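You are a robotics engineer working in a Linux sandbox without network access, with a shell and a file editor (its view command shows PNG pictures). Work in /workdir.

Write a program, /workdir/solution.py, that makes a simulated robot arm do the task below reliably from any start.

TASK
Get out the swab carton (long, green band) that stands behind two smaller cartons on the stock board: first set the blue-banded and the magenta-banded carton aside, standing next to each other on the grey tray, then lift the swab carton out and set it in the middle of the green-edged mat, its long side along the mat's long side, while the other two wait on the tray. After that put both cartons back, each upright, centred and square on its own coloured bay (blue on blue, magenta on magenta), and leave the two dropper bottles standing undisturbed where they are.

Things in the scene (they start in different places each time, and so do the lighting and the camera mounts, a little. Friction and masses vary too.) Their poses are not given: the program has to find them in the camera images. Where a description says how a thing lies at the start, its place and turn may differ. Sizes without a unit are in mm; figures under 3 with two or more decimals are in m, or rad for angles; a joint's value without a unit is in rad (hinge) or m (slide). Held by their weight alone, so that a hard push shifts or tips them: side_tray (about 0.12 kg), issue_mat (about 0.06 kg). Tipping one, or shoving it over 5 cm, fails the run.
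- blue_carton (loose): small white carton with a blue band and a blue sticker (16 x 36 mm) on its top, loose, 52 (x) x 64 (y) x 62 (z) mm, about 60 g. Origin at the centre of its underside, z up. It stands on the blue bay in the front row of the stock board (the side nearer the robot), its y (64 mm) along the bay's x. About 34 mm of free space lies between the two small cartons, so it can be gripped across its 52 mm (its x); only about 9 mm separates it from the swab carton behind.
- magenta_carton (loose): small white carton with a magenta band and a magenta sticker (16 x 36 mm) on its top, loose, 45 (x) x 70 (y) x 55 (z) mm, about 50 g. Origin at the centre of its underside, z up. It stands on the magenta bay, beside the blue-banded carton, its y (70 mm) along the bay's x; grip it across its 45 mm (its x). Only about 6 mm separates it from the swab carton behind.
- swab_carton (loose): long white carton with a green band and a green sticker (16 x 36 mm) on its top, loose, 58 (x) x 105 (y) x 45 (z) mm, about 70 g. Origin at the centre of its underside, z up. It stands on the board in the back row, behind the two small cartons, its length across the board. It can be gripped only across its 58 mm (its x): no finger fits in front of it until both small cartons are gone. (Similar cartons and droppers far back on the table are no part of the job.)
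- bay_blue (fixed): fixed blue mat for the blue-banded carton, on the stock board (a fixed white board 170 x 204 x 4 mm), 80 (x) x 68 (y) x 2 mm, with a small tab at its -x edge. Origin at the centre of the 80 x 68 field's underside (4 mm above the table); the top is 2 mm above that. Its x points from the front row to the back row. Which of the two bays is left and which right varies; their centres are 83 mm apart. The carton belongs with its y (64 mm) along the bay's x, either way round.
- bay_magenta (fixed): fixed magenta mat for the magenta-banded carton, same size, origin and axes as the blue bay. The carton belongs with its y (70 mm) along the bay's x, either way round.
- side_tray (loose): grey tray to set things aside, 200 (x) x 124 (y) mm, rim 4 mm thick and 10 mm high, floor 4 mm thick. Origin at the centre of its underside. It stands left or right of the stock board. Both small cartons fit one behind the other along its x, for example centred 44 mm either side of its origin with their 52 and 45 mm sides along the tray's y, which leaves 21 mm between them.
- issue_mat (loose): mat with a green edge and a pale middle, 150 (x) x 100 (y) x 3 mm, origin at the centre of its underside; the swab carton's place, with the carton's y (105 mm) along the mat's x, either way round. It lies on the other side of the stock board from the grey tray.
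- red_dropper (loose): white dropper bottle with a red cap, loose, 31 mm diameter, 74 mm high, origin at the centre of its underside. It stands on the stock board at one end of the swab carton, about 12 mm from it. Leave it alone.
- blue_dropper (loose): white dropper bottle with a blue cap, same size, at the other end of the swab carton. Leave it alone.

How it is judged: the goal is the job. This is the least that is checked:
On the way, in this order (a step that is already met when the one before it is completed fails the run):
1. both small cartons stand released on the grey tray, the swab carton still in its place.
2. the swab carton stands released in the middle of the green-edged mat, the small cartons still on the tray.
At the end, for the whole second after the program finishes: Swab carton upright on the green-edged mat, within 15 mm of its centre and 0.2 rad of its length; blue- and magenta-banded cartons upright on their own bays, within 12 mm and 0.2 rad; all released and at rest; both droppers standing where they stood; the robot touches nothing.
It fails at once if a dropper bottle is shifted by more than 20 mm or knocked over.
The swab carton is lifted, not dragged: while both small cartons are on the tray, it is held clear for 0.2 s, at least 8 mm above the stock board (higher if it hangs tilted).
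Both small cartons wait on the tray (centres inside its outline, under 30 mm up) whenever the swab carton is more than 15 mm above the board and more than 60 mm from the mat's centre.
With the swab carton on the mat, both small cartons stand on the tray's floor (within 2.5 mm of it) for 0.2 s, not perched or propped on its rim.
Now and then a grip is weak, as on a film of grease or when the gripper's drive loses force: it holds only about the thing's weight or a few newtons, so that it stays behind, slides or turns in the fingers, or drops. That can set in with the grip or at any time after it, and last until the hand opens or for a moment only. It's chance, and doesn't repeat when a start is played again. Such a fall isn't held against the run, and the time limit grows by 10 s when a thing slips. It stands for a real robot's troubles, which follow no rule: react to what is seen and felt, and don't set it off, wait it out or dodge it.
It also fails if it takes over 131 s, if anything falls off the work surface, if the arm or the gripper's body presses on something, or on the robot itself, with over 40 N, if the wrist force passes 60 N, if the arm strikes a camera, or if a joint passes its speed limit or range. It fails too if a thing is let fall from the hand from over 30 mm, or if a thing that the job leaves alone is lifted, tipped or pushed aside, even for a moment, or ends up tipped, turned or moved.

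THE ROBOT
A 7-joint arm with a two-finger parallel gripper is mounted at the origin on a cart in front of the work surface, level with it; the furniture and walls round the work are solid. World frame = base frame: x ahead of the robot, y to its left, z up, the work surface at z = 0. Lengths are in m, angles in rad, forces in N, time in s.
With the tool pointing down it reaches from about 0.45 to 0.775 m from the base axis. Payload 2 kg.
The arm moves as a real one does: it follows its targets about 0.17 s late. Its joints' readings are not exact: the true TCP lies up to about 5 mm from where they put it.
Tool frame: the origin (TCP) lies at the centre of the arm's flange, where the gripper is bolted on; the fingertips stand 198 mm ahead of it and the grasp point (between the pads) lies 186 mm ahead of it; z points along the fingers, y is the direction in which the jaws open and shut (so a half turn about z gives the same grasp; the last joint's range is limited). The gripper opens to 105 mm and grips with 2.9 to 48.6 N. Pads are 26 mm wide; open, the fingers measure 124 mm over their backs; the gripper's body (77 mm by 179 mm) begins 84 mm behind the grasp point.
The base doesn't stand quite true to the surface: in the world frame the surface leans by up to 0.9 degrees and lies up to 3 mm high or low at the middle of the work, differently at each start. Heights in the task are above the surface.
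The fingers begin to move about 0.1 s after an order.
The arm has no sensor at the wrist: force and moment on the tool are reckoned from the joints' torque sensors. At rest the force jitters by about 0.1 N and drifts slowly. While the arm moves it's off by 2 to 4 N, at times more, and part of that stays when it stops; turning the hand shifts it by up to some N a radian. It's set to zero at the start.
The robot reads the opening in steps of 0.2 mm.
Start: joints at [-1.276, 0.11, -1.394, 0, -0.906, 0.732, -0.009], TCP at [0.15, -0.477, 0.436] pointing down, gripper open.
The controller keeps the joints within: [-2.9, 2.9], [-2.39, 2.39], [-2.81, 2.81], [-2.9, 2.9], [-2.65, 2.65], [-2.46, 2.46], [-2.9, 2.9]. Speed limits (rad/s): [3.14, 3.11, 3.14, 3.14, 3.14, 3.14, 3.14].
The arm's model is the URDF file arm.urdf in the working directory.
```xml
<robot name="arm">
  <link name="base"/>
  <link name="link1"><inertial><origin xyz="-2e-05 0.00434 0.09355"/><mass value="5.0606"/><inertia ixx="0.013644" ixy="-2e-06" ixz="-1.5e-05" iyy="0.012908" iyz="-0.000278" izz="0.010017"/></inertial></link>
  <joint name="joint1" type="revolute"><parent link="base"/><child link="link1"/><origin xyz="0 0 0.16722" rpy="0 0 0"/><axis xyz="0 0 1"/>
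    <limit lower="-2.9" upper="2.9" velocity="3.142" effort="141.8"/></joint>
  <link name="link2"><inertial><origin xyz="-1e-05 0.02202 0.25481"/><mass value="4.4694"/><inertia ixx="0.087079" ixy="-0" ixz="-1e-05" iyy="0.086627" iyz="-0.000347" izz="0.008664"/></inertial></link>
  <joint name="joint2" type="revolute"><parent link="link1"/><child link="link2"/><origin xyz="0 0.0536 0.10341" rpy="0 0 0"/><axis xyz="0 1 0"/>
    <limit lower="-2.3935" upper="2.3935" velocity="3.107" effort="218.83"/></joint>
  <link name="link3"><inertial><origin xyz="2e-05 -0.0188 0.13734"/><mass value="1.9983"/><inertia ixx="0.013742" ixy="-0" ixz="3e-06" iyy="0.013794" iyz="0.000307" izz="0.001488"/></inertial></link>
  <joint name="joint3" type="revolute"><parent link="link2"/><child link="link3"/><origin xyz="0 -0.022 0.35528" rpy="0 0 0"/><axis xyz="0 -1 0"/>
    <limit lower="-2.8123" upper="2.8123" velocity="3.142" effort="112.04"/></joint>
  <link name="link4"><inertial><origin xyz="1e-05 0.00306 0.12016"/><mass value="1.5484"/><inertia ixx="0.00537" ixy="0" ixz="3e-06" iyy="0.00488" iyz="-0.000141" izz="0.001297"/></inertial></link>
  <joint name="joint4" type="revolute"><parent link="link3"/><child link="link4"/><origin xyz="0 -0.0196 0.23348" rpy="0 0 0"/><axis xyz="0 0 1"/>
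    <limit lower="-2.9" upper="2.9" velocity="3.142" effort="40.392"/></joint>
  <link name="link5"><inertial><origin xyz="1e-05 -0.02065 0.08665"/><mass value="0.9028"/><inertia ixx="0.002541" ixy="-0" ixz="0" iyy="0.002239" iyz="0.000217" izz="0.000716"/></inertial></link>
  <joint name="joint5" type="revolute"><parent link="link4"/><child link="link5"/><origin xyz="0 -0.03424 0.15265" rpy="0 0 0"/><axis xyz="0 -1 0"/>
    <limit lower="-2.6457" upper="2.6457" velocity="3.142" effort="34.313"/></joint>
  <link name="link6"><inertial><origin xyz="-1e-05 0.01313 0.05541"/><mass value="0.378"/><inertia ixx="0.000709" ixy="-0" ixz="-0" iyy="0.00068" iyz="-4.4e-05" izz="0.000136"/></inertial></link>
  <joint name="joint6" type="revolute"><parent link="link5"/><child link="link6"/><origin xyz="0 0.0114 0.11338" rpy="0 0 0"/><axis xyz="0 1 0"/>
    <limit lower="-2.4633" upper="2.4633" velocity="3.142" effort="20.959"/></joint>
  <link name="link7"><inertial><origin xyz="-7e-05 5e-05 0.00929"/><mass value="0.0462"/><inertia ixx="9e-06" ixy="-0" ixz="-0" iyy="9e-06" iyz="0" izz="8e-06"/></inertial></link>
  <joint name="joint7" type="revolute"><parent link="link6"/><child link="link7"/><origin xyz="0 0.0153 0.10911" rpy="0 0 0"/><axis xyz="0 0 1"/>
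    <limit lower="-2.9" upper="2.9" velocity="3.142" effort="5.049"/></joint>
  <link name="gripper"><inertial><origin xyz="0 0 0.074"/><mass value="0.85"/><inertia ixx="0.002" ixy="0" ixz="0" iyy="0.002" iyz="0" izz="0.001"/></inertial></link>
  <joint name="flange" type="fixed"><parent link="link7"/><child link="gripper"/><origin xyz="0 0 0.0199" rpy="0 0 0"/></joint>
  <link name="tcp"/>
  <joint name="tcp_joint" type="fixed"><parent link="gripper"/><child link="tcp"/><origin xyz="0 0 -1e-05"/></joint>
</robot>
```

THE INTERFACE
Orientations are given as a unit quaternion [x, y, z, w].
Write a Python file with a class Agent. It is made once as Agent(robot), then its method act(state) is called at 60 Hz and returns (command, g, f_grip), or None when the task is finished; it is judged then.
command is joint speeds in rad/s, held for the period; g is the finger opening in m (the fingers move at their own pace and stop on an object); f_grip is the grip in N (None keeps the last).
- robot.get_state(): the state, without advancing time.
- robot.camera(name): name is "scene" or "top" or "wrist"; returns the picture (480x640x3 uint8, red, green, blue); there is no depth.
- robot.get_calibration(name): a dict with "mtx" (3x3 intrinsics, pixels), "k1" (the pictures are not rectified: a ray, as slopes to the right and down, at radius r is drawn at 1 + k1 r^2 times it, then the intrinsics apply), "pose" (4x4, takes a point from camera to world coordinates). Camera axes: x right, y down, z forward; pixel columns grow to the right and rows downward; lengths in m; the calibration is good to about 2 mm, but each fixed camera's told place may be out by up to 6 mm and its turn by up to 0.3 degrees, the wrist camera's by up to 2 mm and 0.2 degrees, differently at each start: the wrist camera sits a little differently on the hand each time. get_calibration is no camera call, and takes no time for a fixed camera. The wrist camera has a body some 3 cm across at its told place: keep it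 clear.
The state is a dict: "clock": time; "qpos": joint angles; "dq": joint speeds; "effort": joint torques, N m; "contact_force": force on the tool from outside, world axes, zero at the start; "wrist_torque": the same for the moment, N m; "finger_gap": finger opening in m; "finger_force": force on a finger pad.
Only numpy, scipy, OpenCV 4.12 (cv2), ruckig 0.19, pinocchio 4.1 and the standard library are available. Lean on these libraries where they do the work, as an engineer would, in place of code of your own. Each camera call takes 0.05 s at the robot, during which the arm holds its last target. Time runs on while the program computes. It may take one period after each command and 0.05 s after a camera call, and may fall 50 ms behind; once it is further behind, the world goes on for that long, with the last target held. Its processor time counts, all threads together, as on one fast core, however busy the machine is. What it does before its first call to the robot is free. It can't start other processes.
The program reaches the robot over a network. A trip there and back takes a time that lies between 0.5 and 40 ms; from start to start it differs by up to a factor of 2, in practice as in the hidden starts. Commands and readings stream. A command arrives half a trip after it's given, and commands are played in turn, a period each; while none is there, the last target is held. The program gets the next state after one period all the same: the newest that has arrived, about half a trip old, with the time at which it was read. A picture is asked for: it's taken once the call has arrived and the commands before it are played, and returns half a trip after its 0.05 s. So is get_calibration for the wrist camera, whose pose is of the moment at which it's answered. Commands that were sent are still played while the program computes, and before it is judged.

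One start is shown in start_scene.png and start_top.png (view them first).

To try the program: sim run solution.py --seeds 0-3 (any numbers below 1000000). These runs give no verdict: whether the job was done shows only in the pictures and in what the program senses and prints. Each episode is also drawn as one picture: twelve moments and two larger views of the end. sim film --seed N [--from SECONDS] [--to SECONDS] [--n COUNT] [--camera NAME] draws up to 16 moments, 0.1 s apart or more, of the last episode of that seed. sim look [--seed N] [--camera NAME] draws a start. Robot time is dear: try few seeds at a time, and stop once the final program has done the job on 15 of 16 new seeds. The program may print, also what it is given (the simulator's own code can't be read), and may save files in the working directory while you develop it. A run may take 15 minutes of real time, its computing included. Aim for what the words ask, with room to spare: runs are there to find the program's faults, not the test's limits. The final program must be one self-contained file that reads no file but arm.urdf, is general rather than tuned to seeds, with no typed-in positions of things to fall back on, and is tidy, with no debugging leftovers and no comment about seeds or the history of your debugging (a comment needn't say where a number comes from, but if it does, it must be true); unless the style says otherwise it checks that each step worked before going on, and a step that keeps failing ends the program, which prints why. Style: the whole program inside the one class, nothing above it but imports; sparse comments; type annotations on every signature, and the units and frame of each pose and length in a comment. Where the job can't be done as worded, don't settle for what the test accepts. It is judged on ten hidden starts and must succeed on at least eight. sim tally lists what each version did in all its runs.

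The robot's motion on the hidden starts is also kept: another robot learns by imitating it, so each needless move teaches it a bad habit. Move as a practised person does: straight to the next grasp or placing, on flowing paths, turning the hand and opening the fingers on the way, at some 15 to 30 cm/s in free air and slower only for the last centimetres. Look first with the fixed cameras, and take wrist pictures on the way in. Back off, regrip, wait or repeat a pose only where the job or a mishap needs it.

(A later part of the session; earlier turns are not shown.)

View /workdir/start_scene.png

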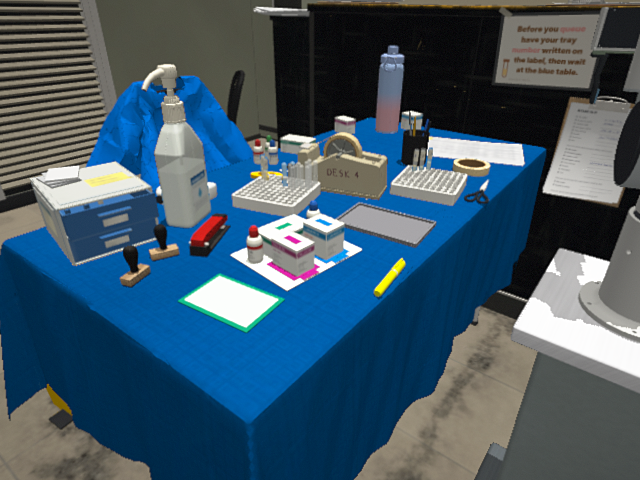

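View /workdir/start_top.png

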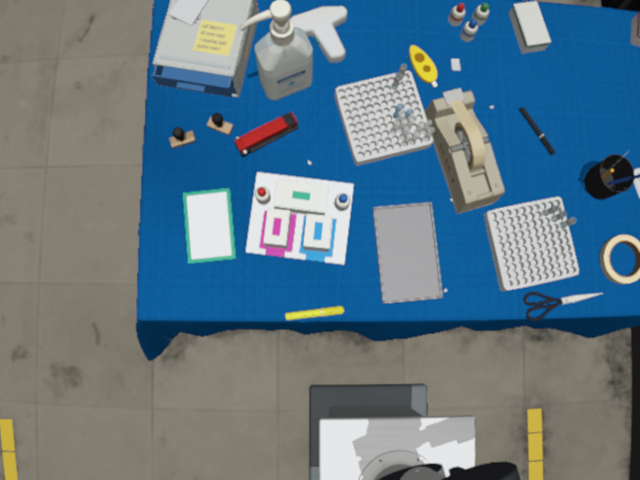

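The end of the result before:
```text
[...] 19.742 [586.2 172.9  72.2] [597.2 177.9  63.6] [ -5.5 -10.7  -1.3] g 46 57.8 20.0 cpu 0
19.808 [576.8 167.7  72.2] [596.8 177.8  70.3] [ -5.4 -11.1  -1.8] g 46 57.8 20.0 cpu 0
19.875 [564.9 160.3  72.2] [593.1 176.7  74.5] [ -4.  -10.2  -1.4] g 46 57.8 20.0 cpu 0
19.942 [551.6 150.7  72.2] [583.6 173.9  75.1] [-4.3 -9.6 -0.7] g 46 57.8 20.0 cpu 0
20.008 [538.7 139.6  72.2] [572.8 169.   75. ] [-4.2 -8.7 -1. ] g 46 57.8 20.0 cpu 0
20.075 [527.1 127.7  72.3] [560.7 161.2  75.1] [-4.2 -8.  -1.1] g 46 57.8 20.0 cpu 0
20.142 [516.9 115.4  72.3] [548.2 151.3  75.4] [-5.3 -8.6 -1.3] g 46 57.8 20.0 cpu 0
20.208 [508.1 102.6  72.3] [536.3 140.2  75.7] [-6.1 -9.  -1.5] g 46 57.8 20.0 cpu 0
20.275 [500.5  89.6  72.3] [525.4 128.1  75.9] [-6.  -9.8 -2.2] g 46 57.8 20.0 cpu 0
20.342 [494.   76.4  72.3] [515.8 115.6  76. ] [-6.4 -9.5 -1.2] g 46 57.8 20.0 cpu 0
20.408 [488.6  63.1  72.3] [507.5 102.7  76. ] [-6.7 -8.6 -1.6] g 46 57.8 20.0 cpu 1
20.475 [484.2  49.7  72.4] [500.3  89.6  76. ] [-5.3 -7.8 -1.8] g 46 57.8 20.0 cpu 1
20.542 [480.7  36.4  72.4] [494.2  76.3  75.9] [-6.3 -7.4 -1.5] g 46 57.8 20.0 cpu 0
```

```bash
cd /workdir; cp data/r_99733.pkl data/r_1.pkl; python3 - <<'E'
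s=open('solution.py').read()
def R(a,b):
    global s
    assert s.count(a)==1,(a,s.count(a)); s=s.replace(a,b)
R('''place, 0.008)
        if pose is not None:''','''place, 0.008, (0, 1, 2, 3))
        if pose is not None and abs(pose[2] - self.places[place][2]) < 0.008:''')
R('''        above = self.hover(self.facing(self.cartons[name], goal[3]))
''','''        # Of the two ways round, take the one that suits the goal and has the camera in the lead.
        heading = np.angle((self.cartons[name] - start)[:2] @ [1, 1j])
        above = self.hover(self.facing(self.cartons[name], goal[3] + 0.7 * np.sin(heading - goal[3])))
''')
R('''                yield from self.carry(name, self.goal(name, place, slot))
                yield from self.lower(name, place, slot)''','''                seat = self.band_depth(self.look("wrist"), name)
                yield from self.carry(name, self.goal(name, place, slot))
                yield from self.lower(name, place, slot, seat)''')
R('''slot: float) -> Steps:
        """Lowers the carton until its support is felt, slowly for the last stretch."""''','''slot: float, seat: float) -> Steps:
        """Lowers the carton until its support is felt; `seat` [m] is its band's depth when gripped."""''')
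R('''        slow = down + self.UP * (0.010 + self.sag(view, name))''','''        slid = min(abs(self.band_depth(view, name) - seat), 0.028)  # m
        slow = down + self.UP * (0.008 + slid)''')
R("0.018], 0.025, overlap=0.2)","0.012], 0.016, overlap=0.18)")
R('''[]
                return
''','''[]
                self.move([self.at_height(self.origin, self.hand_pose()[2] - 0.001)])
                self.cartons[name][2] = down[2] + self.GRASP_DEPTH
                return
''')
R("self.move([self.hover(self.target())])","self.move([self.hover(self.target())], overlap=np.inf)")
a=s.index("    def sag(");b=s.index("    def find_flat(")
s=s[:a]+'''    def band_depth(self, view: dict, name: str) -> float:
        """How far [m] below the grasp point the band on the gripped carton's end seems to begin."""
        depths = np.arange(-0.018, 0.045, 0.0005) - self.GRASP_DEPTH
        line = np.array([[[self.CARTONS[name][0] / 2, 0.0, -depth] for depth in depths]])  # m, hand frame
        rgb = self.colours(dict(view, pose=self.mount), line)[0]
        return float(np.min(depths[rgb.min(axis=1) < 0.6 * rgb.max(axis=1)], initial=depths[-1]))

'''+s[b:]
R('view["whole"], view["image"] = view["image"], view','view["image"] = view')
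R('''            if np.mean(rgb.min(axis=1) > 0.75 * rgb.max(axis=1)) > 0.85:''','''            if np.mean(rgb.min(axis=1) < 0.7 * rgb.max(axis=1)) < 0.15:''')
R("CLEAR_ROWS = 280","CLEAR_ROWS = 275");R("GRIP = 20.0","GRIP = 16.0")
R('''            self.places[name] = self.cartons[name] - self.UP * self.CARTONS[name][2]
''','''            self.places[name] = self.cartons[name] - self.UP * self.CARTONS[name][2]
''')
a=s.index("        homeward =");b=s.index("        paths = self.bezier")
s=s[:a]+'''        front = self.shifted(self.places["blue"], (-1.0, 0.0, 0.0)) - self.places["blue"]
        bows = (0.0, 0.025, 0.05, 0.08, 0.12, 0.17)  # m towards the board's front
        shapes = product((0.0, 0.15, 0.33), bows, (0.67, 0.85, 1.0), bows)
        routes = np.array([[start, start + a * (end - start) + out * front,
                            start + b * (end - start) + back * front, end] for a, out, b, back in shapes])
        routes[:, 1:3, 3] = start[3], end[3]
'''+s[b:]
open('solution.py','w').write(s)
w=open('wrap.txt').read()
w=w.replace("def sag","def band_depth").replace("super().sag","super().band_depth")
open('wrap.txt','w').write(w)
E
cat > t2.py <<'E'
import pickle,cv2,numpy as np,time
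from solution import Agent
np.set_printoptions(precision=4,suppress=True,linewidth=200)
L,V,E=pickle.load(open('data/r_1.pkl','rb'))
a=Agent.__new__(Agent);a.mount=V[1]['mount']
v=V[5];print(cv2.cvtColor(v['image'],cv2.COLOR_RGB2HSV)[[200,240],[460,445]])
print(a.rectangles(v,a.hue_mask(v,'blue'),a.STICKER,.066,.4))
for i,v in enumerate(V[1:],1):
    for n in a.CARTONS:
        p=a.find_carton(v,n,a.CARTONS[n][2]+.004)
        if p is not None: print(i,n,p)
    for n in a.PLACES:
        p=a.fit(v,V[3]['places'][n],a.PLACES[n],n,.008,(0,1,2,3))
        if p is not None: print(i,'         place',n,p)
for i,n in((3,'magenta'),(8,'blue'),(13,'green'),(16,'blue'),(19,'magenta')): print(a.band_depth(V[i],n))
D=pickle.load(open('data/p_106301635.pkl','rb'))
for f in [f'pics/look_{i}.png' for i in range(1,9)]+['start_top.png']:
    a.look=lambda c:dict(D['top'][1],image=cv2.imread(f)[...,::-1].copy());a.survey()
    near, far = sorted(("blue", "magenta"), key=lambda name: a.apart(a.cartons[name], a.places["tray"]))
    for n,p,sl in((near,'tray',.044),(far,'tray',-.044),('green','mat',0),(far,far,0),(near,near,0)):
        g=a.goal(n,p,sl);s=a.cartons[n]
        if n=='green': s=a.facing(s,np.sign(g[1]-s[1]))
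        r=a.plan_route(n,s,g);P=a.bezier(r,16);print(n[0],round(np.linalg.norm(np.diff(P[:,:2],axis=0),axis=1).sum()/a.apart(s,g),2),(a.clearance(n,P)*1000).round().astype(int));a.cartons[n]=g
E
python3 t2.py
```

```text
[[103 242 160]
 [103 242  79]]
[array([ 0.5158,  0.1508,  0.066 , -0.1848, -0.    ])]
1 blue [ 0.5169  0.1548  0.0666 -0.183  -0.    ]
1 green [0.5961 0.1823 0.0476 1.3644 0.    ]
1          place blue [ 0.5119  0.1588 -0.0241 -0.1844 -0.    ]
2 blue [ 0.5165  0.1549  0.0655 -0.1806 -0.    ]
2 magenta [ 0.533   0.2385  0.0596 -0.1779 -0.    ]
2 green [0.5958 0.1828 0.047  1.3673 0.    ]
3          place tray [0.5545 0.4418 0.0121 0.1121 0.    ]
4 magenta [0.6013 0.4511 0.0601 0.1347 0.    ]
4          place tray [0.5548 0.442  0.0117 0.1129 0.    ]
5 blue [ 0.5158  0.1507  0.0656 -0.1832 -0.    ]
5 green [0.5954 0.1784 0.0479 1.3603 0.    ]
5          place magenta [ 0.5327  0.2327  0.0057 -0.1923 -0.    ]
6 blue [ 0.517   0.1533  0.0667 -0.1827 -0.    ]
6 green [0.596  0.1807 0.0493 1.3636 0.    ]
6          place magenta [ 0.5332  0.2347  0.0061 -0.1917 -0.    ]
7 blue [ 0.517   0.1533  0.0667 -0.1837 -0.    ]
7          place magenta [ 0.5332  0.2347  0.006  -0.1919 -0.    ]
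8 magenta [0.6019 0.4513 0.061  0.1344 0.    ]
9 magenta [0.6018 0.451  0.0605 0.1345 0.    ]
10 green [0.5979 0.1758 0.0444 1.3704 0.    ]
11 green [0.5973 0.1781 0.0461 1.367  0.    ]
11          place blue [ 0.5166  0.1502  0.0005 -0.1957 -0.    ]
11          place magenta [ 0.5342  0.2326  0.0052 -0.1951 -0.    ]
12 green [0.5973 0.1782 0.0461 1.3632 0.    ]
12          place blue [ 0.5164  0.1501 -0.0007 -0.1941 -0.    ]
12          place magenta [ 0.5341  0.2326  0.0049 -0.1953 -0.    ]
13          place mat [ 0.4907 -0.0939  0.0001 -0.1465 -0.    ]
14 green [ 0.4914 -0.0943  0.0425 -0.1478 -0.    ]
14          place mat [ 0.4907 -0.092   0.0006 -0.1385 -0.    ]
15 blue [0.5128 0.4394 0.0673 0.135  0.    ]
16          place blue [ 0.5171  0.1529  0.0039 -0.1881 -0.    ]
16          place magenta [ 0.5331  0.2348  0.0057 -0.1915 -0.    ]
17 blue [ 0.5174  0.1528  0.0656 -0.1883 -0.    ]
17          place magenta [ 0.5332  0.2348  0.0065 -0.1909 -0.    ]
18 magenta [0.602  0.4535 0.06   0.136  0.    ]
18          place tray [0.5549 0.4439 0.0121 0.1143 0.    ]
19          place magenta [ 0.5329  0.2344  0.005  -0.1902 -0.    ]
20 magenta [ 0.5321  0.2337  0.0596 -0.1868 -0.    ]
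20          place blue [ 0.5167  0.152   0.0011 -0.1916 -0.    ]
20          place magenta [ 0.5331  0.2347  0.0052 -0.1899 -0.    ]
-0.0074999999999999754
-0.010999999999999979
-0.006999999999999975
-0.008499999999999976
-0.010999999999999979
m 1.01 [  7  11  12  17  25  22  33  38  56  72  88 101 113 123 132 139]
b 1.0 [ 9 11 13 17 19 24 26 32 32 47 48 38 27 25 23 21]
g 1.27 [ 12  10  13  28  38  37  36  42  48  56  66  78  93 109 126 145]
b 1.0 [21 22 23 25 26 39 50 52 52 51 48 44 39 32 30 28]
m 1.02 [139 127 115 102  88  74  58  42  40  25  29  30  30  29  27  22]
Traceback (most recent call last):
  File "/workdir/t2.py", line 18, in <module>
    a.look=lambda c:dict(D['top'][1],image=cv2.imread(f)[...,::-1].copy());a.survey()
                                                                           ~~~~~~~~^^
  File "/workdir/solution.py", line 124, in survey
    raise self.Failure(f"not found in the top view: {', '.join(missing)}")
solution.Agent.Failure: not found in the top view: tray
```

```bash
cd /workdir; python3 - <<'E'
s=open('solution.py').read()
def R(a,b):
    global s
    assert s.count(a)==1,(a,s.count(a)); s=s.replace(a,b)
R('''        # Dividing by the brightness keeps the edges of shadows out.
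        drops = np.nan_to_num(-np.diff(rgb @ self.CONTRAST[kind] / (rgb.sum(axis=2) + 10))).clip(0)
''','''        # Dividing by the local brightness keeps the edges of the arm's shadow out of wrist pictures.
        brightness = rgb.sum(axis=2) + 10 if view["name"] == "wrist" else 400
        drops = np.nan_to_num(-np.diff(rgb @ self.CONTRAST[kind] / brightness)).clip(0)
''')
R("self.calibration[camera], image","self.calibration[camera], name=camera, image")
R('"clock"] - 0.05)','"clock"] - self.PICTURE_AGE)')
R("    TRIES = 4","    PICTURE_AGE = 0.056  # s from the exposure to the first state after it\n    TRIES = 4")
R('''        if name == "green":
            self.refine_place(view, "blue")
            self.refine_place(view, "magenta")
''','')
R('''        view = self.look("wrist")
        seen = self.find_carton(view, name,''','''        seen = self.find_carton(self.look("wrist"), name,''')
R("            self.places[place] = pose\n","            self.places[place] = self.at_height(pose, (pose[2] + self.places[place][2]) / 2)\n")
open('solution.py','w').write(s)
E
mkdir -p tops; for s in $(seq 0 49); do cp $(sim look --seed $s --camera top | cut -d' ' -f2) tops/$s.png; done
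cat > t3.py <<'E'
import pickle,cv2,numpy as np,time
from solution import Agent
np.set_printoptions(precision=3,suppress=True,linewidth=200)
a=Agent.__new__(Agent)
D=pickle.load(open('data/p_106301635.pkl','rb'))
for k in range(50):
    a.look=lambda c:dict(D['top'][1],name='top',image=cv2.imread(f'tops/{k}.png')[...,::-1].copy())
    try:a.survey()
    except Exception as e: print(k,e);continue
    o=[a.places['tray'][[0,1,3]],a.places['mat'][[0,1,3]],round(a.places['blue'][3],2)]
    near, far = sorted(("blue", "magenta"), key=lambda name: a.apart(a.cartons[name], a.places["tray"]))
    for n,p,sl in((near,'tray',.044),(far,'tray',-.044),('green','mat',0),(far,far,0),(near,near,0)):
        g=a.goal(n,p,sl);s=a.cartons[n]
        if n=='green': s=a.facing(s,np.sign(g[1]-s[1]))
        r=a.plan_route(n,s,g);P=a.bezier(r,100);c=a.clearance(n,P)*1000;o.append(f"{n[0]} {np.linalg.norm(np.diff(P[:,:2],axis=0),axis=1).sum()/a.apart(s,g):.2f} {c[0]:.0f}/{c.min():.0f} |");a.cartons[n]=g
    print(k,*o)
E
python3 t3.py
```

```text
0 [0.564 0.441 0.118] [ 0.496 -0.095 -0.145] -0.19 m 1.01 7/7 | b 1.00 10/10 | g 1.27 12/8 | b 1.00 21/21 | m 1.02 138/22 |
1 [ 0.521  0.404 -0.01 ] [ 0.493 -0.085 -0.101] 0.19 b 1.13 10/10 | m 1.01 8/8 | g 1.15 13/9 | m 1.01 21/21 | b 1.15 85/19 |
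2 [0.511 0.388 0.175] [ 0.501 -0.008 -0.022] -0.15 m 1.00 4/4 | b 1.01 8/8 | g 1.26 10/9 | b 1.01 21/21 | m 1.00 111/18 |
3 [0.518 0.357 0.153] [ 0.497 -0.112 -0.022] -0.03 b 1.01 8/8 | m 1.00 5/5 | g 1.27 12/8 | m 1.00 21/15 | b 1.01 168/21 |
4 [0.477 0.421 0.18 ] [ 0.451 -0.058  0.091] -0.14 m 1.01 5/5 | b 1.00 9/9 | g 1.27 13/12 | b 1.00 21/21 | m 1.01 167/20 |
5 [ 0.503  0.44  -0.038] [ 0.48  -0.044  0.058] 0.14 m 1.02 5/5 | b 1.01 6/6 | g 1.21 10/6 | b 1.01 21/13 | m 1.05 135/18 |
6 [ 0.523  0.418 -0.15 ] [ 0.476 -0.11   0.02 ] -0.06 b 1.02 9/9 | m 1.01 5/5 | g 1.18 11/5 | m 1.01 21/17 | b 1.01 123/20 |
7 not found in the top view: tray
8 [ 0.483  0.427 -0.048] [ 0.49  -0.047  0.153] 0.11 b 1.03 10/10 | m 1.01 5/5 | g 1.30 10/10 | m 1.01 21/21 | b 1.05 150/19 |
9 [ 0.529  0.411 -0.063] [ 0.497 -0.037 -0.076] 0.12 b 1.12 7/7 | m 1.01 4/4 | g 1.25 11/9 | m 1.01 21/21 | b 1.15 70/20 |
10 [ 0.522  0.437 -0.076] [ 0.519  0.015 -0.054] -0.11 m 1.01 3/3 | b 1.01 10/10 | g 1.57 11/10 | b 1.01 21/17 | m 1.03 93/19 |
11 [0.472 0.39  0.061] [ 0.508 -0.044  0.138] -0.2 b 1.01 9/9 | m 1.01 5/5 | g 1.57 12/9 | m 1.01 21/14 | b 1.00 101/21 |
12 [ 0.574  0.458 -0.038] [ 0.511 -0.006  0.022] -0.18 m 1.01 4/4 | b 1.00 7/7 | g 1.25 8/8 | b 1.00 21/21 | m 1.04 134/13 |
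13 [0.506 0.445 0.031] [ 0.52  -0.114 -0.06 ] -0.05 m 1.00 5/5 | b 1.00 10/10 | g 1.53 14/12 | b 1.00 21/19 | m 1.00 255/17 |
14 [ 0.482  0.005 -0.083] [0.45  0.47  0.004] 0.15 b 1.01 8/8 | m 1.00 8/8 | g 1.24 12/11 | m 1.00 21/21 | b 1.01 98/16 |
15 [ 0.506  0.309 -0.024] [ 0.497 -0.116 -0.044] -0.16 b 1.01 10/10 | m 1.02 6/6 | g 1.38 14/9 | m 1.02 21/17 | b 1.01 77/20 |
16 [0.498 0.404 0.056] [ 0.474 -0.104  0.142] -0.08 m 1.02 5/5 | b 1.00 9/9 | g 1.21 9/7 | b 1.00 21/21 | m 1.02 125/19 |
17 [0.511 0.443 0.047] [ 0.494 -0.065 -0.082] 0.01 b 1.03 11/11 | m 1.00 8/8 | g 1.29 13/7 | m 1.00 21/18 | b 1.03 125/21 |
18 [0.572 0.405 0.08 ] [ 0.575 -0.03  -0.099] -0.14 b 1.03 8/8 | m 1.01 6/6 | g 1.47 11/7 | m 1.01 21/13 | b 1.04 99/21 |
19 [0.5   0.436 0.126] [ 0.476 -0.101 -0.011] -0.04 b 1.00 7/7 | m 1.00 4/4 | g 1.37 9/7 | m 1.00 21/17 | b 1.01 239/18 |
20 [0.489 0.44  0.101] [ 0.498 -0.079  0.009] 0.04 b 1.02 9/9 | m 1.00 5/5 | g 1.29 11/5 | m 1.00 21/15 | b 1.02 175/20 |
21 [ 0.471 -0.024 -0.104] [ 0.477  0.465 -0.04 ] -0.2 m 1.04 5/5 | b 1.01 7/7 | g 1.25 10/7 | b 1.01 21/21 | m 1.07 175/15 |
22 [ 0.494  0.441 -0.007] [ 0.448 -0.08  -0.059] 0.2 m 1.03 4/4 | b 1.01 8/8 | g 1.11 12/9 | b 1.01 21/21 | m 1.05 162/12 |
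23 [ 0.526  0.483 -0.013] [ 0.479 -0.051 -0.169] -0.16 m 1.00 7/7 | b 1.00 9/9 | g 1.40 11/7 | b 1.00 21/20 | m 1.00 259/20 |
24 [ 0.545  0.442 -0.124] [ 0.497 -0.089  0.042] -0.03 m 1.03 7/7 | b 1.02 10/10 | g 1.19 11/11 | b 1.02 21/21 | m 1.01 86/20 |
25 [0.535 0.005 0.036] [0.546 0.462 0.027] 0.03 m 1.01 5/5 | b 1.00 9/9 | g 1.43 11/6 | b 1.00 21/20 | m 1.02 149/20 |
26 [0.53  0.027 0.022] [ 0.472  0.422 -0.071] 0.12 m 1.04 4/4 | b 1.01 8/8 | g 1.29 12/10 | b 1.01 21/21 | m 1.09 90/16 |
27 [0.514 0.442 0.061] [ 0.506 -0.079  0.027] -0.04 m 1.00 3/3 | b 1.00 7/7 | g 1.37 12/8 | b 1.00 21/18 | m 1.01 219/14 |
28 [ 0.516  0.017 -0.044] [0.462 0.418 0.077] 0.15 m 1.04 7/7 | b 1.01 10/10 | g 1.38 13/13 | b 1.01 21/21 | m 1.04 80/20 |
29 [0.505 0.437 0.104] [ 0.454 -0.098  0.137] -0.07 m 1.02 4/4 | b 1.00 9/9 | g 1.26 12/8 | b 1.00 21/20 | m 1.05 153/11 |
30 [0.543 0.03  0.021] [ 0.537  0.466 -0.116] 0.01 m 1.07 6/6 | b 1.01 9/9 | g 1.42 11/9 | b 1.01 21/19 | m 1.13 92/16 |
31 [ 0.552  0.443 -0.067] [ 0.549 -0.014  0.118] 0.0 m 1.09 5/5 | b 1.01 8/8 | g 1.28 10/8 | b 1.01 21/21 | m 1.14 85/12 |
32 [ 0.538  0.421 -0.018] [ 0.487 -0.021  0.038] -0.03 b 1.09 7/7 | m 1.01 5/5 | g 1.28 12/7 | m 1.01 21/18 | b 1.10 72/19 |
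33 [0.504 0.414 0.1  ] [ 0.461 -0.127 -0.019] -0.05 m 1.01 7/7 | b 1.00 10/10 | g 1.45 12/8 | b 1.00 21/21 | m 1.02 205/16 |
34 [0.546 0.34  0.156] [ 0.504 -0.098 -0.095] 0.09 b 1.11 10/10 | m 1.01 6/6 | g 1.21 12/8 | m 1.01 21/15 | b 1.12 70/20 |
35 [ 0.518  0.007 -0.144] [0.486 0.479 0.055] 0.2 m 1.01 6/6 | b 1.00 9/9 | g 1.29 11/8 | b 1.00 21/21 | m 1.02 130/18 |
36 [ 0.49  -0.016 -0.08 ] [0.51  0.389 0.132] -0.03 b 1.05 8/8 | m 1.01 4/4 | g 1.64 11/8 | m 1.01 21/21 | b 1.08 87/20 |
37 [ 0.498  0.346 -0.077] [ 0.49  -0.121 -0.012] 0.08 m 1.07 7/7 | b 1.01 6/6 | g 1.24 10/6 | b 1.01 21/21 | m 1.11 110/15 |
38 [ 0.481  0.386 -0.032] [ 0.461 -0.118  0.009] 0.03 b 1.11 10/10 | m 1.01 5/5 | g 1.24 11/11 | m 1.01 21/21 | b 1.15 73/19 |
39 [0.506 0.419 0.071] [ 0.508  0.014 -0.088] -0.1 b 1.01 9/9 | m 1.00 7/7 | g 1.65 11/11 | m 1.00 21/15 | b 1.01 115/20 |
40 [ 0.502  0.376 -0.123] [ 0.489 -0.082 -0.062] -0.04 b 1.01 9/9 | m 1.02 5/5 | g 1.35 12/11 | m 1.02 21/16 | b 1.01 143/19 |
41 [ 0.464 -0.044  0.129] [ 0.53   0.44  -0.071] 0.15 m 1.00 6/6 | b 1.02 7/7 | g 1.47 9/7 | b 1.02 21/21 | m 1.00 159/19 |
42 [ 0.511  0.441 -0.009] [ 0.478 -0.005  0.054] 0.04 m 1.05 8/8 | b 1.02 7/7 | g 1.18 11/9 | b 1.02 21/21 | m 1.09 87/17 |
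43 [0.505 0.453 0.003] [ 0.495 -0.11   0.144] -0.14 b 1.00 10/10 | m 1.01 8/8 | g 1.27 10/9 | m 1.01 21/16 | b 1.00 121/20 |
44 [0.486 0.442 0.11 ] [ 0.474 -0.117 -0.132] -0.2 b 1.00 10/10 | m 1.00 8/8 | g 1.44 11/11 | m 1.00 21/21 | b 1.00 255/19 |
45 [0.519 0.391 0.164] [ 0.476 -0.014  0.147] -0.13 b 1.01 9/9 | m 1.00 4/4 | g 1.32 9/9 | m 1.00 21/15 | b 1.02 108/18 |
46 [ 0.495  0.393 -0.108] [ 0.5   -0.097 -0.057] 0.08 m 1.01 7/7 | b 1.03 10/10 | g 1.25 12/10 | b 1.03 21/18 | m 1.00 104/22 |
47 [0.494 0.404 0.156] [ 0.584 -0.041  0.145] 0.06 m 1.01 6/6 | b 1.01 9/9 | g 1.34 13/10 | b 1.01 21/21 | m 1.01 109/20 |
48 [0.471 0.428 0.075] [ 0.499 -0.01  -0.118] 0.1 b 1.07 8/8 | m 1.00 5/5 | g 1.36 10/10 | m 1.00 21/19 | b 1.11 101/18 |
49 [ 0.479 -0.055 -0.169] [0.504 0.459 0.078] 0.04 b 1.00 7/7 | m 1.00 6/6 | g 1.34 11/11 | m 1.00 21/15 | b 1.00 194/22 |
```

```bash
cd /workdir; python3 - <<'E'
s=open('solution.py').read()
def R(a,b):
    global s
    assert s.count(a)==1,(a,s.count(a)); s=s.replace(a,b)
R('''        carton = np.maximum(along - self.CARTONS[name][0] / 2, across)
''','''        beyond = along - self.CARTONS[name][0] / 2
        carton = np.hypot(beyond.clip(0), across.clip(0)) + np.maximum(beyond, across).clip(None, 0)
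''')
R("swapaxes(0, 1), 25)","swapaxes(0, 1), 50)")
R('''20 * lack)
''','''30 * lack)
        if room[:, best].min() < min(room[0, best], room[-1, best], 0.006) - 0.002:
            routes[best, :, 2] += self.DROPPER[2] + self.HEADROOM - self.CARRY_LIFT
''')
R("a short, low carry that passes round the other things.","a short, low carry round the other things, or over them if boxed in.")
R("TRAY_SLOT = 0.044","TRAY_SLOT = 0.046")
open('solution.py','w').write(s)
import pickle,cv2,numpy as np
from solution import Agent
a=Agent.__new__(Agent)
for f in ('106301635','106666213'):
  D=pickle.load(open(f'data/p_{f}.pkl','rb'))
  v=dict(D['top'][1],name='top',image=cv2.imread(f'tops/7.png')[...,::-1].copy())
  r=a.rectangles(v,a.plain_grey_mask(v),a.PLACES['tray'],.01,.2);print(r)
  print([a.fit(v,x,a.PLACES['tray'],'tray',.012,fr) for x in r for fr in((0,1,3),(0,1,2,3))])
E
python3 t3.py | cut -d'|' -f3 | paste -s; cat solution.py wrap.txt > dev.py; sim run dev.py --seeds 7,14,36,6
```

```text
[array([0.53507298, 0.45117635, 0.01      , 0.1667523 , 0.        ])]
[None, array([0.52693933, 0.43997618, 0.05907108, 0.17191165, 0.        ])]
[array([0.50558221, 0.43118453, 0.01      , 0.14017069, 0.        ])]
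[array([0.50542435, 0.43015154, 0.01      , 0.15956557, 0.        ]), array([0.50187895, 0.42486791, 0.0378055 , 0.14588037, 0.        ])]
 g 1.19 12/11 	 g 1.15 13/12 	 g 1.24 10/10 	 g 1.25 12/10 	 g 1.27 13/12 	 g 1.19 10/8 	 g 1.20 11/8 	7 not found in the top view: tray	 g 1.27 10/10 	 g 1.20 11/11 	 g 1.46 11/11 	 g 1.57 12/10 	 g 1.18 8/8 	 g 1.53 14/13 	 g 1.20 12/12 	 g 1.29 14/12 	 g 1.21 9/9 	 g 1.22 13/10 	 g 1.57 11/10 	 g 1.33 9/8 	 g 1.29 11/8 	 g 1.25 10/9 	 g 1.11 12/12 	 g 1.44 11/10 	 g 1.14 11/11 	 g 1.56 11/9 	 g 1.22 12/11 	 g 1.32 12/10 	 g 1.29 13/13 	 g 1.23 12/11 	 g 1.36 11/10 	 g 1.28 10/10 	 g 1.25 12/10 	 g 1.24 12/10 	 g 1.18 12/11 	 g 1.29 11/10 	 g 1.47 11/10 	 g 1.24 10/8 	 g 1.17 11/11 	 g 1.53 11/11 	 g 1.30 12/12 	 g 1.54 9/9 	 g 1.18 11/11 	 g 1.19 10/10 	 g 1.40 11/11 	 g 1.25 9/9 	 g 1.18 12/12 	 g 1.31 13/12 	 g 1.34 10/10 	 g 1.27 11/11 
seed 7: ran (44.08 s, 0.12 s of it while the program computed)
  peaks (forces smoothed over 0.04 s; joint_speed as a share of its limit): {'wrist_N': 18.5, 'joint_speed': 0.54}
  printed:
    8.1 magenta tray True [-0.9  1.6  0.  -1.4]
    blue carton: it slipped out of the fingers
    12.6 blue tray False [  39.1 -269.    -1.8 -283.4]
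    blue carton: it slipped out of the fingers
    16.2 blue tray False [  35.6 -268.7   -1.8 -280.5]
    21.2 blue tray True [-0.7  1.1  0.   2.4]
    30.1 green mat True [ 2.8 -0.1  0.   1.9]
    36.8 blue blue True [0.1 0.8 0.  8.7]
    42.5 magenta magenta True [-0.   1.   0.   2.8]
    log 61485
seed 14: ran (35.06 s, 0.1 s of it while the program computed)
  peaks (forces smoothed over 0.04 s; joint_speed as a share of its limit): {'wrist_N': 17.13, 'joint_speed': 0.54}
  printed:
    7.6 blue tray True [ 1.1 -0.2  0.   0.5]
    14.1 magenta tray True [ 1.3 -0.1  0.   0.5]
    21.3 green mat True [ 4.5  0.4  0.  11.5]
    27.9 magenta magenta True [ 1.2  0.8  0.  -6.1]
    33.5 blue blue True [ 1.1  0.5  0.  -5.3]
    log 27447
seed 36: ran (34.28 s)
  peaks (forces smoothed over 0.04 s; joint_speed as a share of its limit): {'wrist_N': 19.17, 'joint_speed': 0.55}
  printed:
    8.0 blue tray True [ 2.1 -0.5  0.   1.1]
    13.9 magenta tray True [ 0.5 -0.5  0.  -0.3]
    20.9 green mat True [ 0.5 -0.   0.   0.4]
    27.2 magenta magenta True [-0.   0.1  0.  -5.3]
    32.8 blue blue True [ 0.4 -0.2  0.   5. ]
    log 77277
seed 6: ran (35.86 s)
  peaks (forces smoothed over 0.04 s; joint_speed as a share of its limit): {'wrist_N': 15.99, 'joint_speed': 0.55}
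  printed:
    7.9 blue tray True [ 0.8  0.4  0.  -1.6]
    14.2 magenta tray True [ 0.6  0.7  0.  -0.7]
    21.3 green mat True [ 3.1 -1.   0.  -1.3]
    28.5 magenta magenta True [-0.4 -0.7  0.   5.2]
    34.4 blue blue True [0.5 0.1 0.  1.3]
    log 36064
seed 6 drawn, picture: /workdir/pics/film_8_6.png
seed 7 drawn, picture: /workdir/pics/film_8_7.png
seed 14 drawn, picture: /workdir/pics/film_8_14.png
seed 36 drawn, picture: /workdir/pics/film_8_36.png
4 run
```

```bash
cd /workdir; python3 l.py 61485; python3 l.py 61485 10.4 16 5; python3 l.py 27447 | grep -A12 -B3 "carton green" | tail -22; sim film --seed 7 --from 10.4 --to 16.4 --n 16 --camera wrist
```

View /workdir/pics/film_8_36.png

```text
0.06 look 0 top 0.05
0.06   carton blue [ 0.5102  0.1313  0.066  -0.1198 -0.    ]
0.06   carton magenta [ 0.5201  0.2134  0.059  -0.1012 -0.    ]
0.06   carton green [0.5863 0.1647 0.049  1.4337 0.    ]
2.99 look 1 wrist 0.067
2.99   carton blue [ 0.5047  0.1353  0.0641 -0.1339 -0.    ]
2.99   carton magenta None
2.99   carton green [0.5811 0.1687 0.0463 1.4466 0.    ]
3.47 look 2 wrist 0.058
3.47   carton magenta [ 0.5144  0.2145  0.0591 -0.0999 -0.    ]
4.67 look 3 wrist 0.067
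4.67   sag -0.009999999999999978
4.67 route 0.044 [  7.  12.  14.  20.  25.  29.  45.  66.  85. 101. 114. 123.]
6.19 look 4 wrist 0.058
6.19   place tray [-0.0003 -0.004   0.0021 -0.0123  0.    ]
6.19   sag -0.009999999999999978
8.06 look 5 wrist 0.067
8.06 stands magenta tray True [-0.0009  0.0016  0.     -0.0014 -0.0016]
9.40 look 6 wrist 0.058
9.40   carton blue [ 0.5049  0.1344  0.0645 -0.1336 -0.    ]
10.57 look 7 wrist 0.067
10.57   sag -0.008499999999999976
10.57 route 0.028 [10. 13. 18. 23. 30. 38. 44. 55. 39. 25. 24. 24.]
12.59 look 8 wrist 0.058
12.59   carton blue [ 0.5035  0.1353  0.064  -0.1324 -0.    ]
12.59 stands blue tray False [ 0.0391 -0.269  -0.0018 -0.2834 -0.    ]
12.97 look 9 wrist 0.067
12.97   carton blue [ 0.5034  0.1352  0.0646 -0.1326 -0.    ]
14.13 look 10 wrist 0.058
14.13   sag -0.010499999999999978
14.13 route 0.027 [11. 13. 16. 22. 30. 39. 48. 44. 32. 24. 24. 24.]
16.17 look 11 wrist 0.067
16.17   carton blue [ 0.5     0.1357  0.064  -0.1295 -0.    ]
16.17 stands blue tray False [ 0.0356 -0.2687 -0.0018 -0.2805 -0.    ]
16.54 look 12 wrist 0.058
16.54   carton blue [ 0.5002  0.136   0.0649 -0.1294 -0.    ]
17.71 look 13 wrist 0.067
17.71   sag -0.009999999999999978
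17.71 route 0.034 [14. 21. 28. 35. 43. 51. 49. 38. 25. 24. 24. 24.]
19.38 look 14 wrist 0.058
19.38   place tray [0. 0. 0. 0. 0.]
19.38   sag -0.009999999999999978
21.23 look 15 wrist 0.067
21.23 stands blue tray True [-0.0007  0.0011  0.      0.0024 -0.0016]
22.96 look 16 wrist 0.058
22.96   carton green [0.5826 0.1683 0.047  1.4512 0.    ]
24.27 look 17 wrist 0.067
24.27   sag 0.0010000000000000321
24.27 route 0.022 [ 13.   9.  17.  28.  38.  38.  40.  52.  67.  84. 103. 125.]
26.55 look 18 wrist 0.058
26.55   place mat [0. 0. 0. 0. 0.]
26.55   sag 0.028500000000000053
30.10 look 19 wrist 0.067
30.10 stands green mat True [ 0.0028 -0.0001  0.      0.0019 -0.0012]
32.16 look 20 wrist 0.058
32.16   carton blue [0.4642 0.4044 0.0659 0.1508 0.    ]
33.31 look 21 wrist 0.067
33.31   sag -0.0074999999999999754
33.31 route 0.045 [25. 25. 24. 24. 27. 34. 57. 51. 44. 48. 39. 19.]
34.98 look 22 wrist 0.058
34.98   place blue [ 0.0004 -0.0005 -0.0001  0.0155  0.    ]
34.98   sag -0.0074999999999999754
36.77 look 23 wrist 0.067
36.77 stands blue blue True [ 0.0001  0.0008  0.      0.0087 -0.0019]
38.11 look 24 wrist 0.058
38.11   carton magenta [0.5555 0.419  0.0597 0.1528 0.    ]
39.29 look 25 wrist 0.067
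39.29   sag -0.0074999999999999754
39.29 route 0.028 [120. 103.  84.  63.  41.  36.  29.  26.  27.  25.  22.  20.]
40.75 look 26 wrist 0.058
40.75   place magenta [-0.0003 -0.0001  0.0007 -0.0029  0.    ]
40.75   sag -0.0074999999999999754
42.52 look 27 wrist 0.067
42.52 stands magenta magenta True [-0.      0.001   0.      0.0028 -0.0024]
10.400 [504.9 134.4  48.5] [505.1 134.6  49.5] [-3.4  1.4  0.6] g 40 59.3 0.0 cpu 0
10.483 [504.9 134.4  48.5] [505.3 134.6  49.6] [-3.9  1.9  1.1] g 40 51.9 16.0 cpu 0
10.633 [504.9 134.4  49.1] [505.3 134.6  49.6] [-3.7  2.8  1.1] g 40 51.9 16.1 cpu 0
10.717 [504.9 134.4  53.1] [505.4 134.6  49.3] [-3.3  2.   0.7] g 40 51.9 4.0 cpu 0
10.800 [504.9 134.4  62. ] [505.4 134.6  49.3] [-3.5  2.   0.4] g 40 51.9 3.8 cpu 0
10.883 [504.9 134.4  73.3] [503.1 134.1  49.4] [-2.1  1.9 -1.2] g 40 51.9 3.8 cpu 0
10.967 [504.9 134.5  83.4] [501.1 133.5  55.3] [-2.   2.2 -3.1] g 40 51.9 3.8 cpu 0
11.050 [504.5 137.   89.1] [502.9 134.   67.4] [-2.3  2.  -2.6] g 40 51.9 3.8 cpu 0
11.133 [503.4 144.6  90.5] [505.3 134.6  79.7] [-2.   1.5 -1.4] g 40 48.2 0.0 cpu 0
11.217 [501.8 155.3  90.6] [506.7 135.4  87.6] [-2.1  0.1 -0.9] g 40 41.5 0.0 cpu 0
11.300 [500.6 163.4  90.6] [505.8 140.7  90.5] [-1.4 -0.9 -0.6] g 40 40.3 0.0 cpu 0
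11.383 [500.2 165.9  90.6] [504.1 150.5  92.4] [-0.2 -1.9 -0.8] g 40 40.0 0.0 cpu 0
11.467 [500.2 165.9  90.6] [502.9 159.6  93.8] [-0.4 -1.3 -0.1] g 74 40.0 0.0 cpu 1
11.550 [500.2 165.9  90.6] [501.8 164.4  93.5] [-0.2 -1.8 -0.1] g 74 42.8 0.0 cpu 0
11.633 [500.2 165.9  90.6] [501.  165.7  92.5] [ 0.3 -2.2  0.3] g 74 54.8 0.0 cpu 0
11.717 [500.2 165.9  90.8] [500.8 165.8  91.9] [ 0.4 -2.2  0.7] g 74 68.4 0.0 cpu 0
11.800 [500.2 165.9  93. ] [500.7 165.8  91.6] [ 0.3 -1.9  0.8] g 74 73.1 0.0 cpu 1
11.883 [500.1 165.8  98.8] [500.6 165.8  91.7] [ 0.1 -1.3  0.4] g 74 73.8 0.0 cpu 0
11.967 [498.3 164.8 106.2] [499.9 165.6  92.8] [ 0.4 -1.1 -0.8] g 74 73.9 0.0 cpu 0
12.050 [492.6 161.4 112.7] [499.  165.2  95.7] [ 0.3 -0.6 -1.9] g 74 73.9 0.0 cpu 0
12.133 [483.2 155.9 117.7] [497.2 164.7 102. ] [ 0.6  0.2 -1.9] g 74 73.9 0.0 cpu 0
12.217 [472.7 149.8 122.7] [495.  164.  111.9] [ 1.2  0.2 -1.4] g 74 73.9 0.0 cpu 0
12.300 [463.9 144.6 126.8] [488.2 161.3 119.9] [ 0.8  1.  -0.8] g 74 73.9 0.0 cpu 0
12.383 [459.  141.7 129.1] [478.2 156.  125.2] [-1.3  1.1 -0.3] g 74 73.9 0.0 cpu 0
12.467 [457.7 141.  129.7] [469.6 151.  129.6] [-1.9  1.3 -0.4] g 74 73.9 0.0 cpu 0
12.608 [457.7 141.  129.7] [461.5 145.3 132.3] [-1.2  2.4 -0. ] g 74 73.9 0.0 cpu 0
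12.692 [459.3 140.8 129.6] [459.7 143.5 131.6] [-0.9  3.4  0.7] g 74 73.9 0.0 cpu 0
12.775 [464.4 140.3 127. ] [459.1 142.4 130.9] [-1.   3.3  0.8] g 74 73.9 0.0 cpu 0
12.858 [469.9 139.6 120.5] [459.4 141.4 130.6] [-0.6  3.6  1.7] g 74 73.9 0.0 cpu 0
13.008 [473.8 139.1 113.6] [464.6 139.3 122.9] [-3.1  2.   1.4] g 74 73.9 0.0 cpu 0
13.092 [476.4 138.7 108.1] [468.6 138.9 118.3] [-3.8  2.3  2.3] g 74 73.9 0.0 cpu 0
13.175 [479.6 138.3 101. ] [472.2 138.8 114.2] [-2.9  1.6  2.4] g 74 73.9 0.0 cpu 0
13.258 [484.5 137.7  90.3] [476.1 138.8 109.7] [-3.2  1.3  2.1] g 74 73.9 0.0 cpu 0
13.342 [490.  136.9  78.2] [481.2 139.  104. ] [-3.4  1.   2. ] g 74 73.9 0.0 cpu 0
13.425 [495.4 136.2  66.2] [487.4 138.9  95.5] [-2.8  1.3  2.6] g 74 73.9 0.0 cpu 1
13.508 [500.1 135.6  56. ] [492.5 138.1  83.9] [-2.5  0.9  2.9] g 74 73.9 0.0 cpu 0
13.592 [502.7 135.2  50.2] [497.3 137.2  71.7] [-2.4  0.7  1.4] g 74 73.9 0.0 cpu 0
13.675 [503.4 135.2  48.7] [501.1 136.4  61. ] [-2.2  0.8  1.6] g 74 73.9 0.0 cpu 0
13.758 [503.4 135.2  48.6] [502.8 135.6  53.6] [-2.7  0.6  1. ] g 40 73.9 0.0 cpu 0
13.842 [503.4 135.2  48.6] [503.6 135.3  50.5] [-2.8  1.   1.8] g 40 73.9 0.0 cpu 0
13.925 [503.4 135.2  48.6] [504.2 135.4  50.1] [-3.   0.8  1.6] g 40 67.0 0.0 cpu 0
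14.008 [503.4 135.2  48.6] [504.4 135.5  50. ] [-2.9  1.1  1.6] g 40 53.8 0.0 cpu 1
14.150 [503.4 135.2  48.7] [504.5 135.4  50. ] [-3.6  1.3  3.1] g 40 51.9 16.0 cpu 0
14.233 [503.4 135.2  50.2] [504.5 135.4  50. ] [-2.8  0.9  1.9] g 40 51.9 7.5 cpu 0
14.317 [503.4 135.2  56.3] [504.4 135.4  49.8] [-2.8  1.4  1.8] g 40 51.9 4.8 cpu 0
14.400 [503.4 135.2  66.6] [504.2 135.3  49.8] [-1.2  1.4  2.2] g 40 51.9 4.7 cpu 0
14.483 [503.4 135.2  77.8] [499.8 134.2  50.7] [-1.8  1.2 -1.7] g 40 51.9 4.7 cpu 0
14.567 [503.3 135.8  86.5] [499.2 134.1  59.4] [-2.5  0.1 -2.9] g 40 51.9 4.7 cpu 0
14.650 [502.7 140.1  90.2] [501.9 134.7  72.4] [-3.5  0.7 -2.8] g 40 51.9 4.7 cpu 0
14.733 [501.3 149.5  90.7] [504.3 135.4  83.5] [-2.6  0.4 -1.7] g 40 44.0 0.0 cpu 0
14.817 [499.9 159.6  90.7] [505.  137.5  89.3] [-1.9 -1.5 -0.9] g 40 40.7 0.0 cpu 0
14.900 [499.  165.7  90.8] [503.6 145.1  91.4] [-1.6 -2.  -0.8] g 40 40.2 0.0 cpu 0
14.983 [498.9 166.4  90.8] [502.1 155.1  93.4] [-1.5 -1.5 -0.7] g 74 40.0 0.0 cpu 0
15.067 [498.9 166.4  90.8] [501.  162.7  93.9] [-1.7 -0.1 -0.3] g 74 40.0 0.0 cpu 0
15.150 [498.9 166.4  90.8] [500.1 165.7  93.1] [-1.4 -0.2 -0.1] g 74 47.0 0.0 cpu 0
15.233 [498.9 166.4  90.8] [499.5 166.3  92.3] [-1.6 -0.7  0.1] g 74 60.3 0.0 cpu 0
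15.317 [498.9 166.4  91.3] [499.4 166.3  91.8] [-1.3 -0.6  0.4] g 74 71.2 0.0 cpu 0
15.400 [498.9 166.4  95.1] [499.4 166.3  91.7] [-1.6 -0.5  0.4] g 74 73.6 0.0 cpu 0
15.483 [498.4 166.2 101.8] [499.1 166.2  92.1] [-1.2 -0.6  0.2] g 74 73.9 0.0 cpu 1
15.567 [495.2 164.3 109.1] [498.3 165.9  93.8] [-1.7  0.3 -0.2] g 74 73.9 0.0 cpu 0
15.650 [487.7 159.9 114.8] [497.1 165.5  98. ] [-1.5  0.1 -1.8] g 74 73.9 0.0 cpu 0
15.733 [477.4 154.  119.7] [494.9 164.8 105.6] [-2.2 -0.2 -2.7] g 74 73.9 0.0 cpu 0
15.817 [467.2 148.1 124.5] [491.6 163.8 115.6] [-1.2  2.5 -1.1] g 74 73.9 0.0 cpu 0
15.900 [459.7 143.7 128. ] [482.8 159.7 122.2] [-1.4  3.1 -0.2] g 74 73.9 0.0 cpu 1
15.983 [456.4 141.8 129.5] [472.9 154.2 127.1] [-0.9  1.6  0.2] g 74 73.9 0.0 cpu 0
5.84   sag -0.007999999999999976
7.64 look 5 wrist 0.067
7.64 stands blue tray True [ 0.0011 -0.0002  0.      0.0005 -0.0021]
8.92 look 6 wrist 0.058
8.92   carton magenta [0.4918 0.2524 0.0566 0.0937 0.    ]
--
14.06 look 9 wrist 0.058
14.06 stands magenta tray True [ 0.0013 -0.0001  0.      0.0005 -0.0015]
15.75 look 10 wrist 0.058
15.75   carton green [ 0.5686  0.2179  0.0453 -1.4816 -0.    ]
17.07 look 11 wrist 0.058
17.07   sag 0.028500000000000053
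17.07 route 0.023 [ 6. 11. 20. 30. 34. 32. 32. 35. 47. 61. 78. 98.]
19.30 look 12 wrist 0.058
19.30   place mat [0. 0. 0. 0. 0.]
19.30   sag 0.028500000000000053
21.31 look 13 wrist 0.058
21.31 stands green mat True [ 0.0045  0.0004  0.      0.0115 -0.002 ]
23.27 look 14 wrist 0.067
23.27   carton magenta [ 0.4321  0.0014  0.0563 -0.1084 -0.    ]
24.47 look 15 wrist 0.058
24.47   sag -0.007999999999999976
picture: /workdir/pics/part_1_7.png
```

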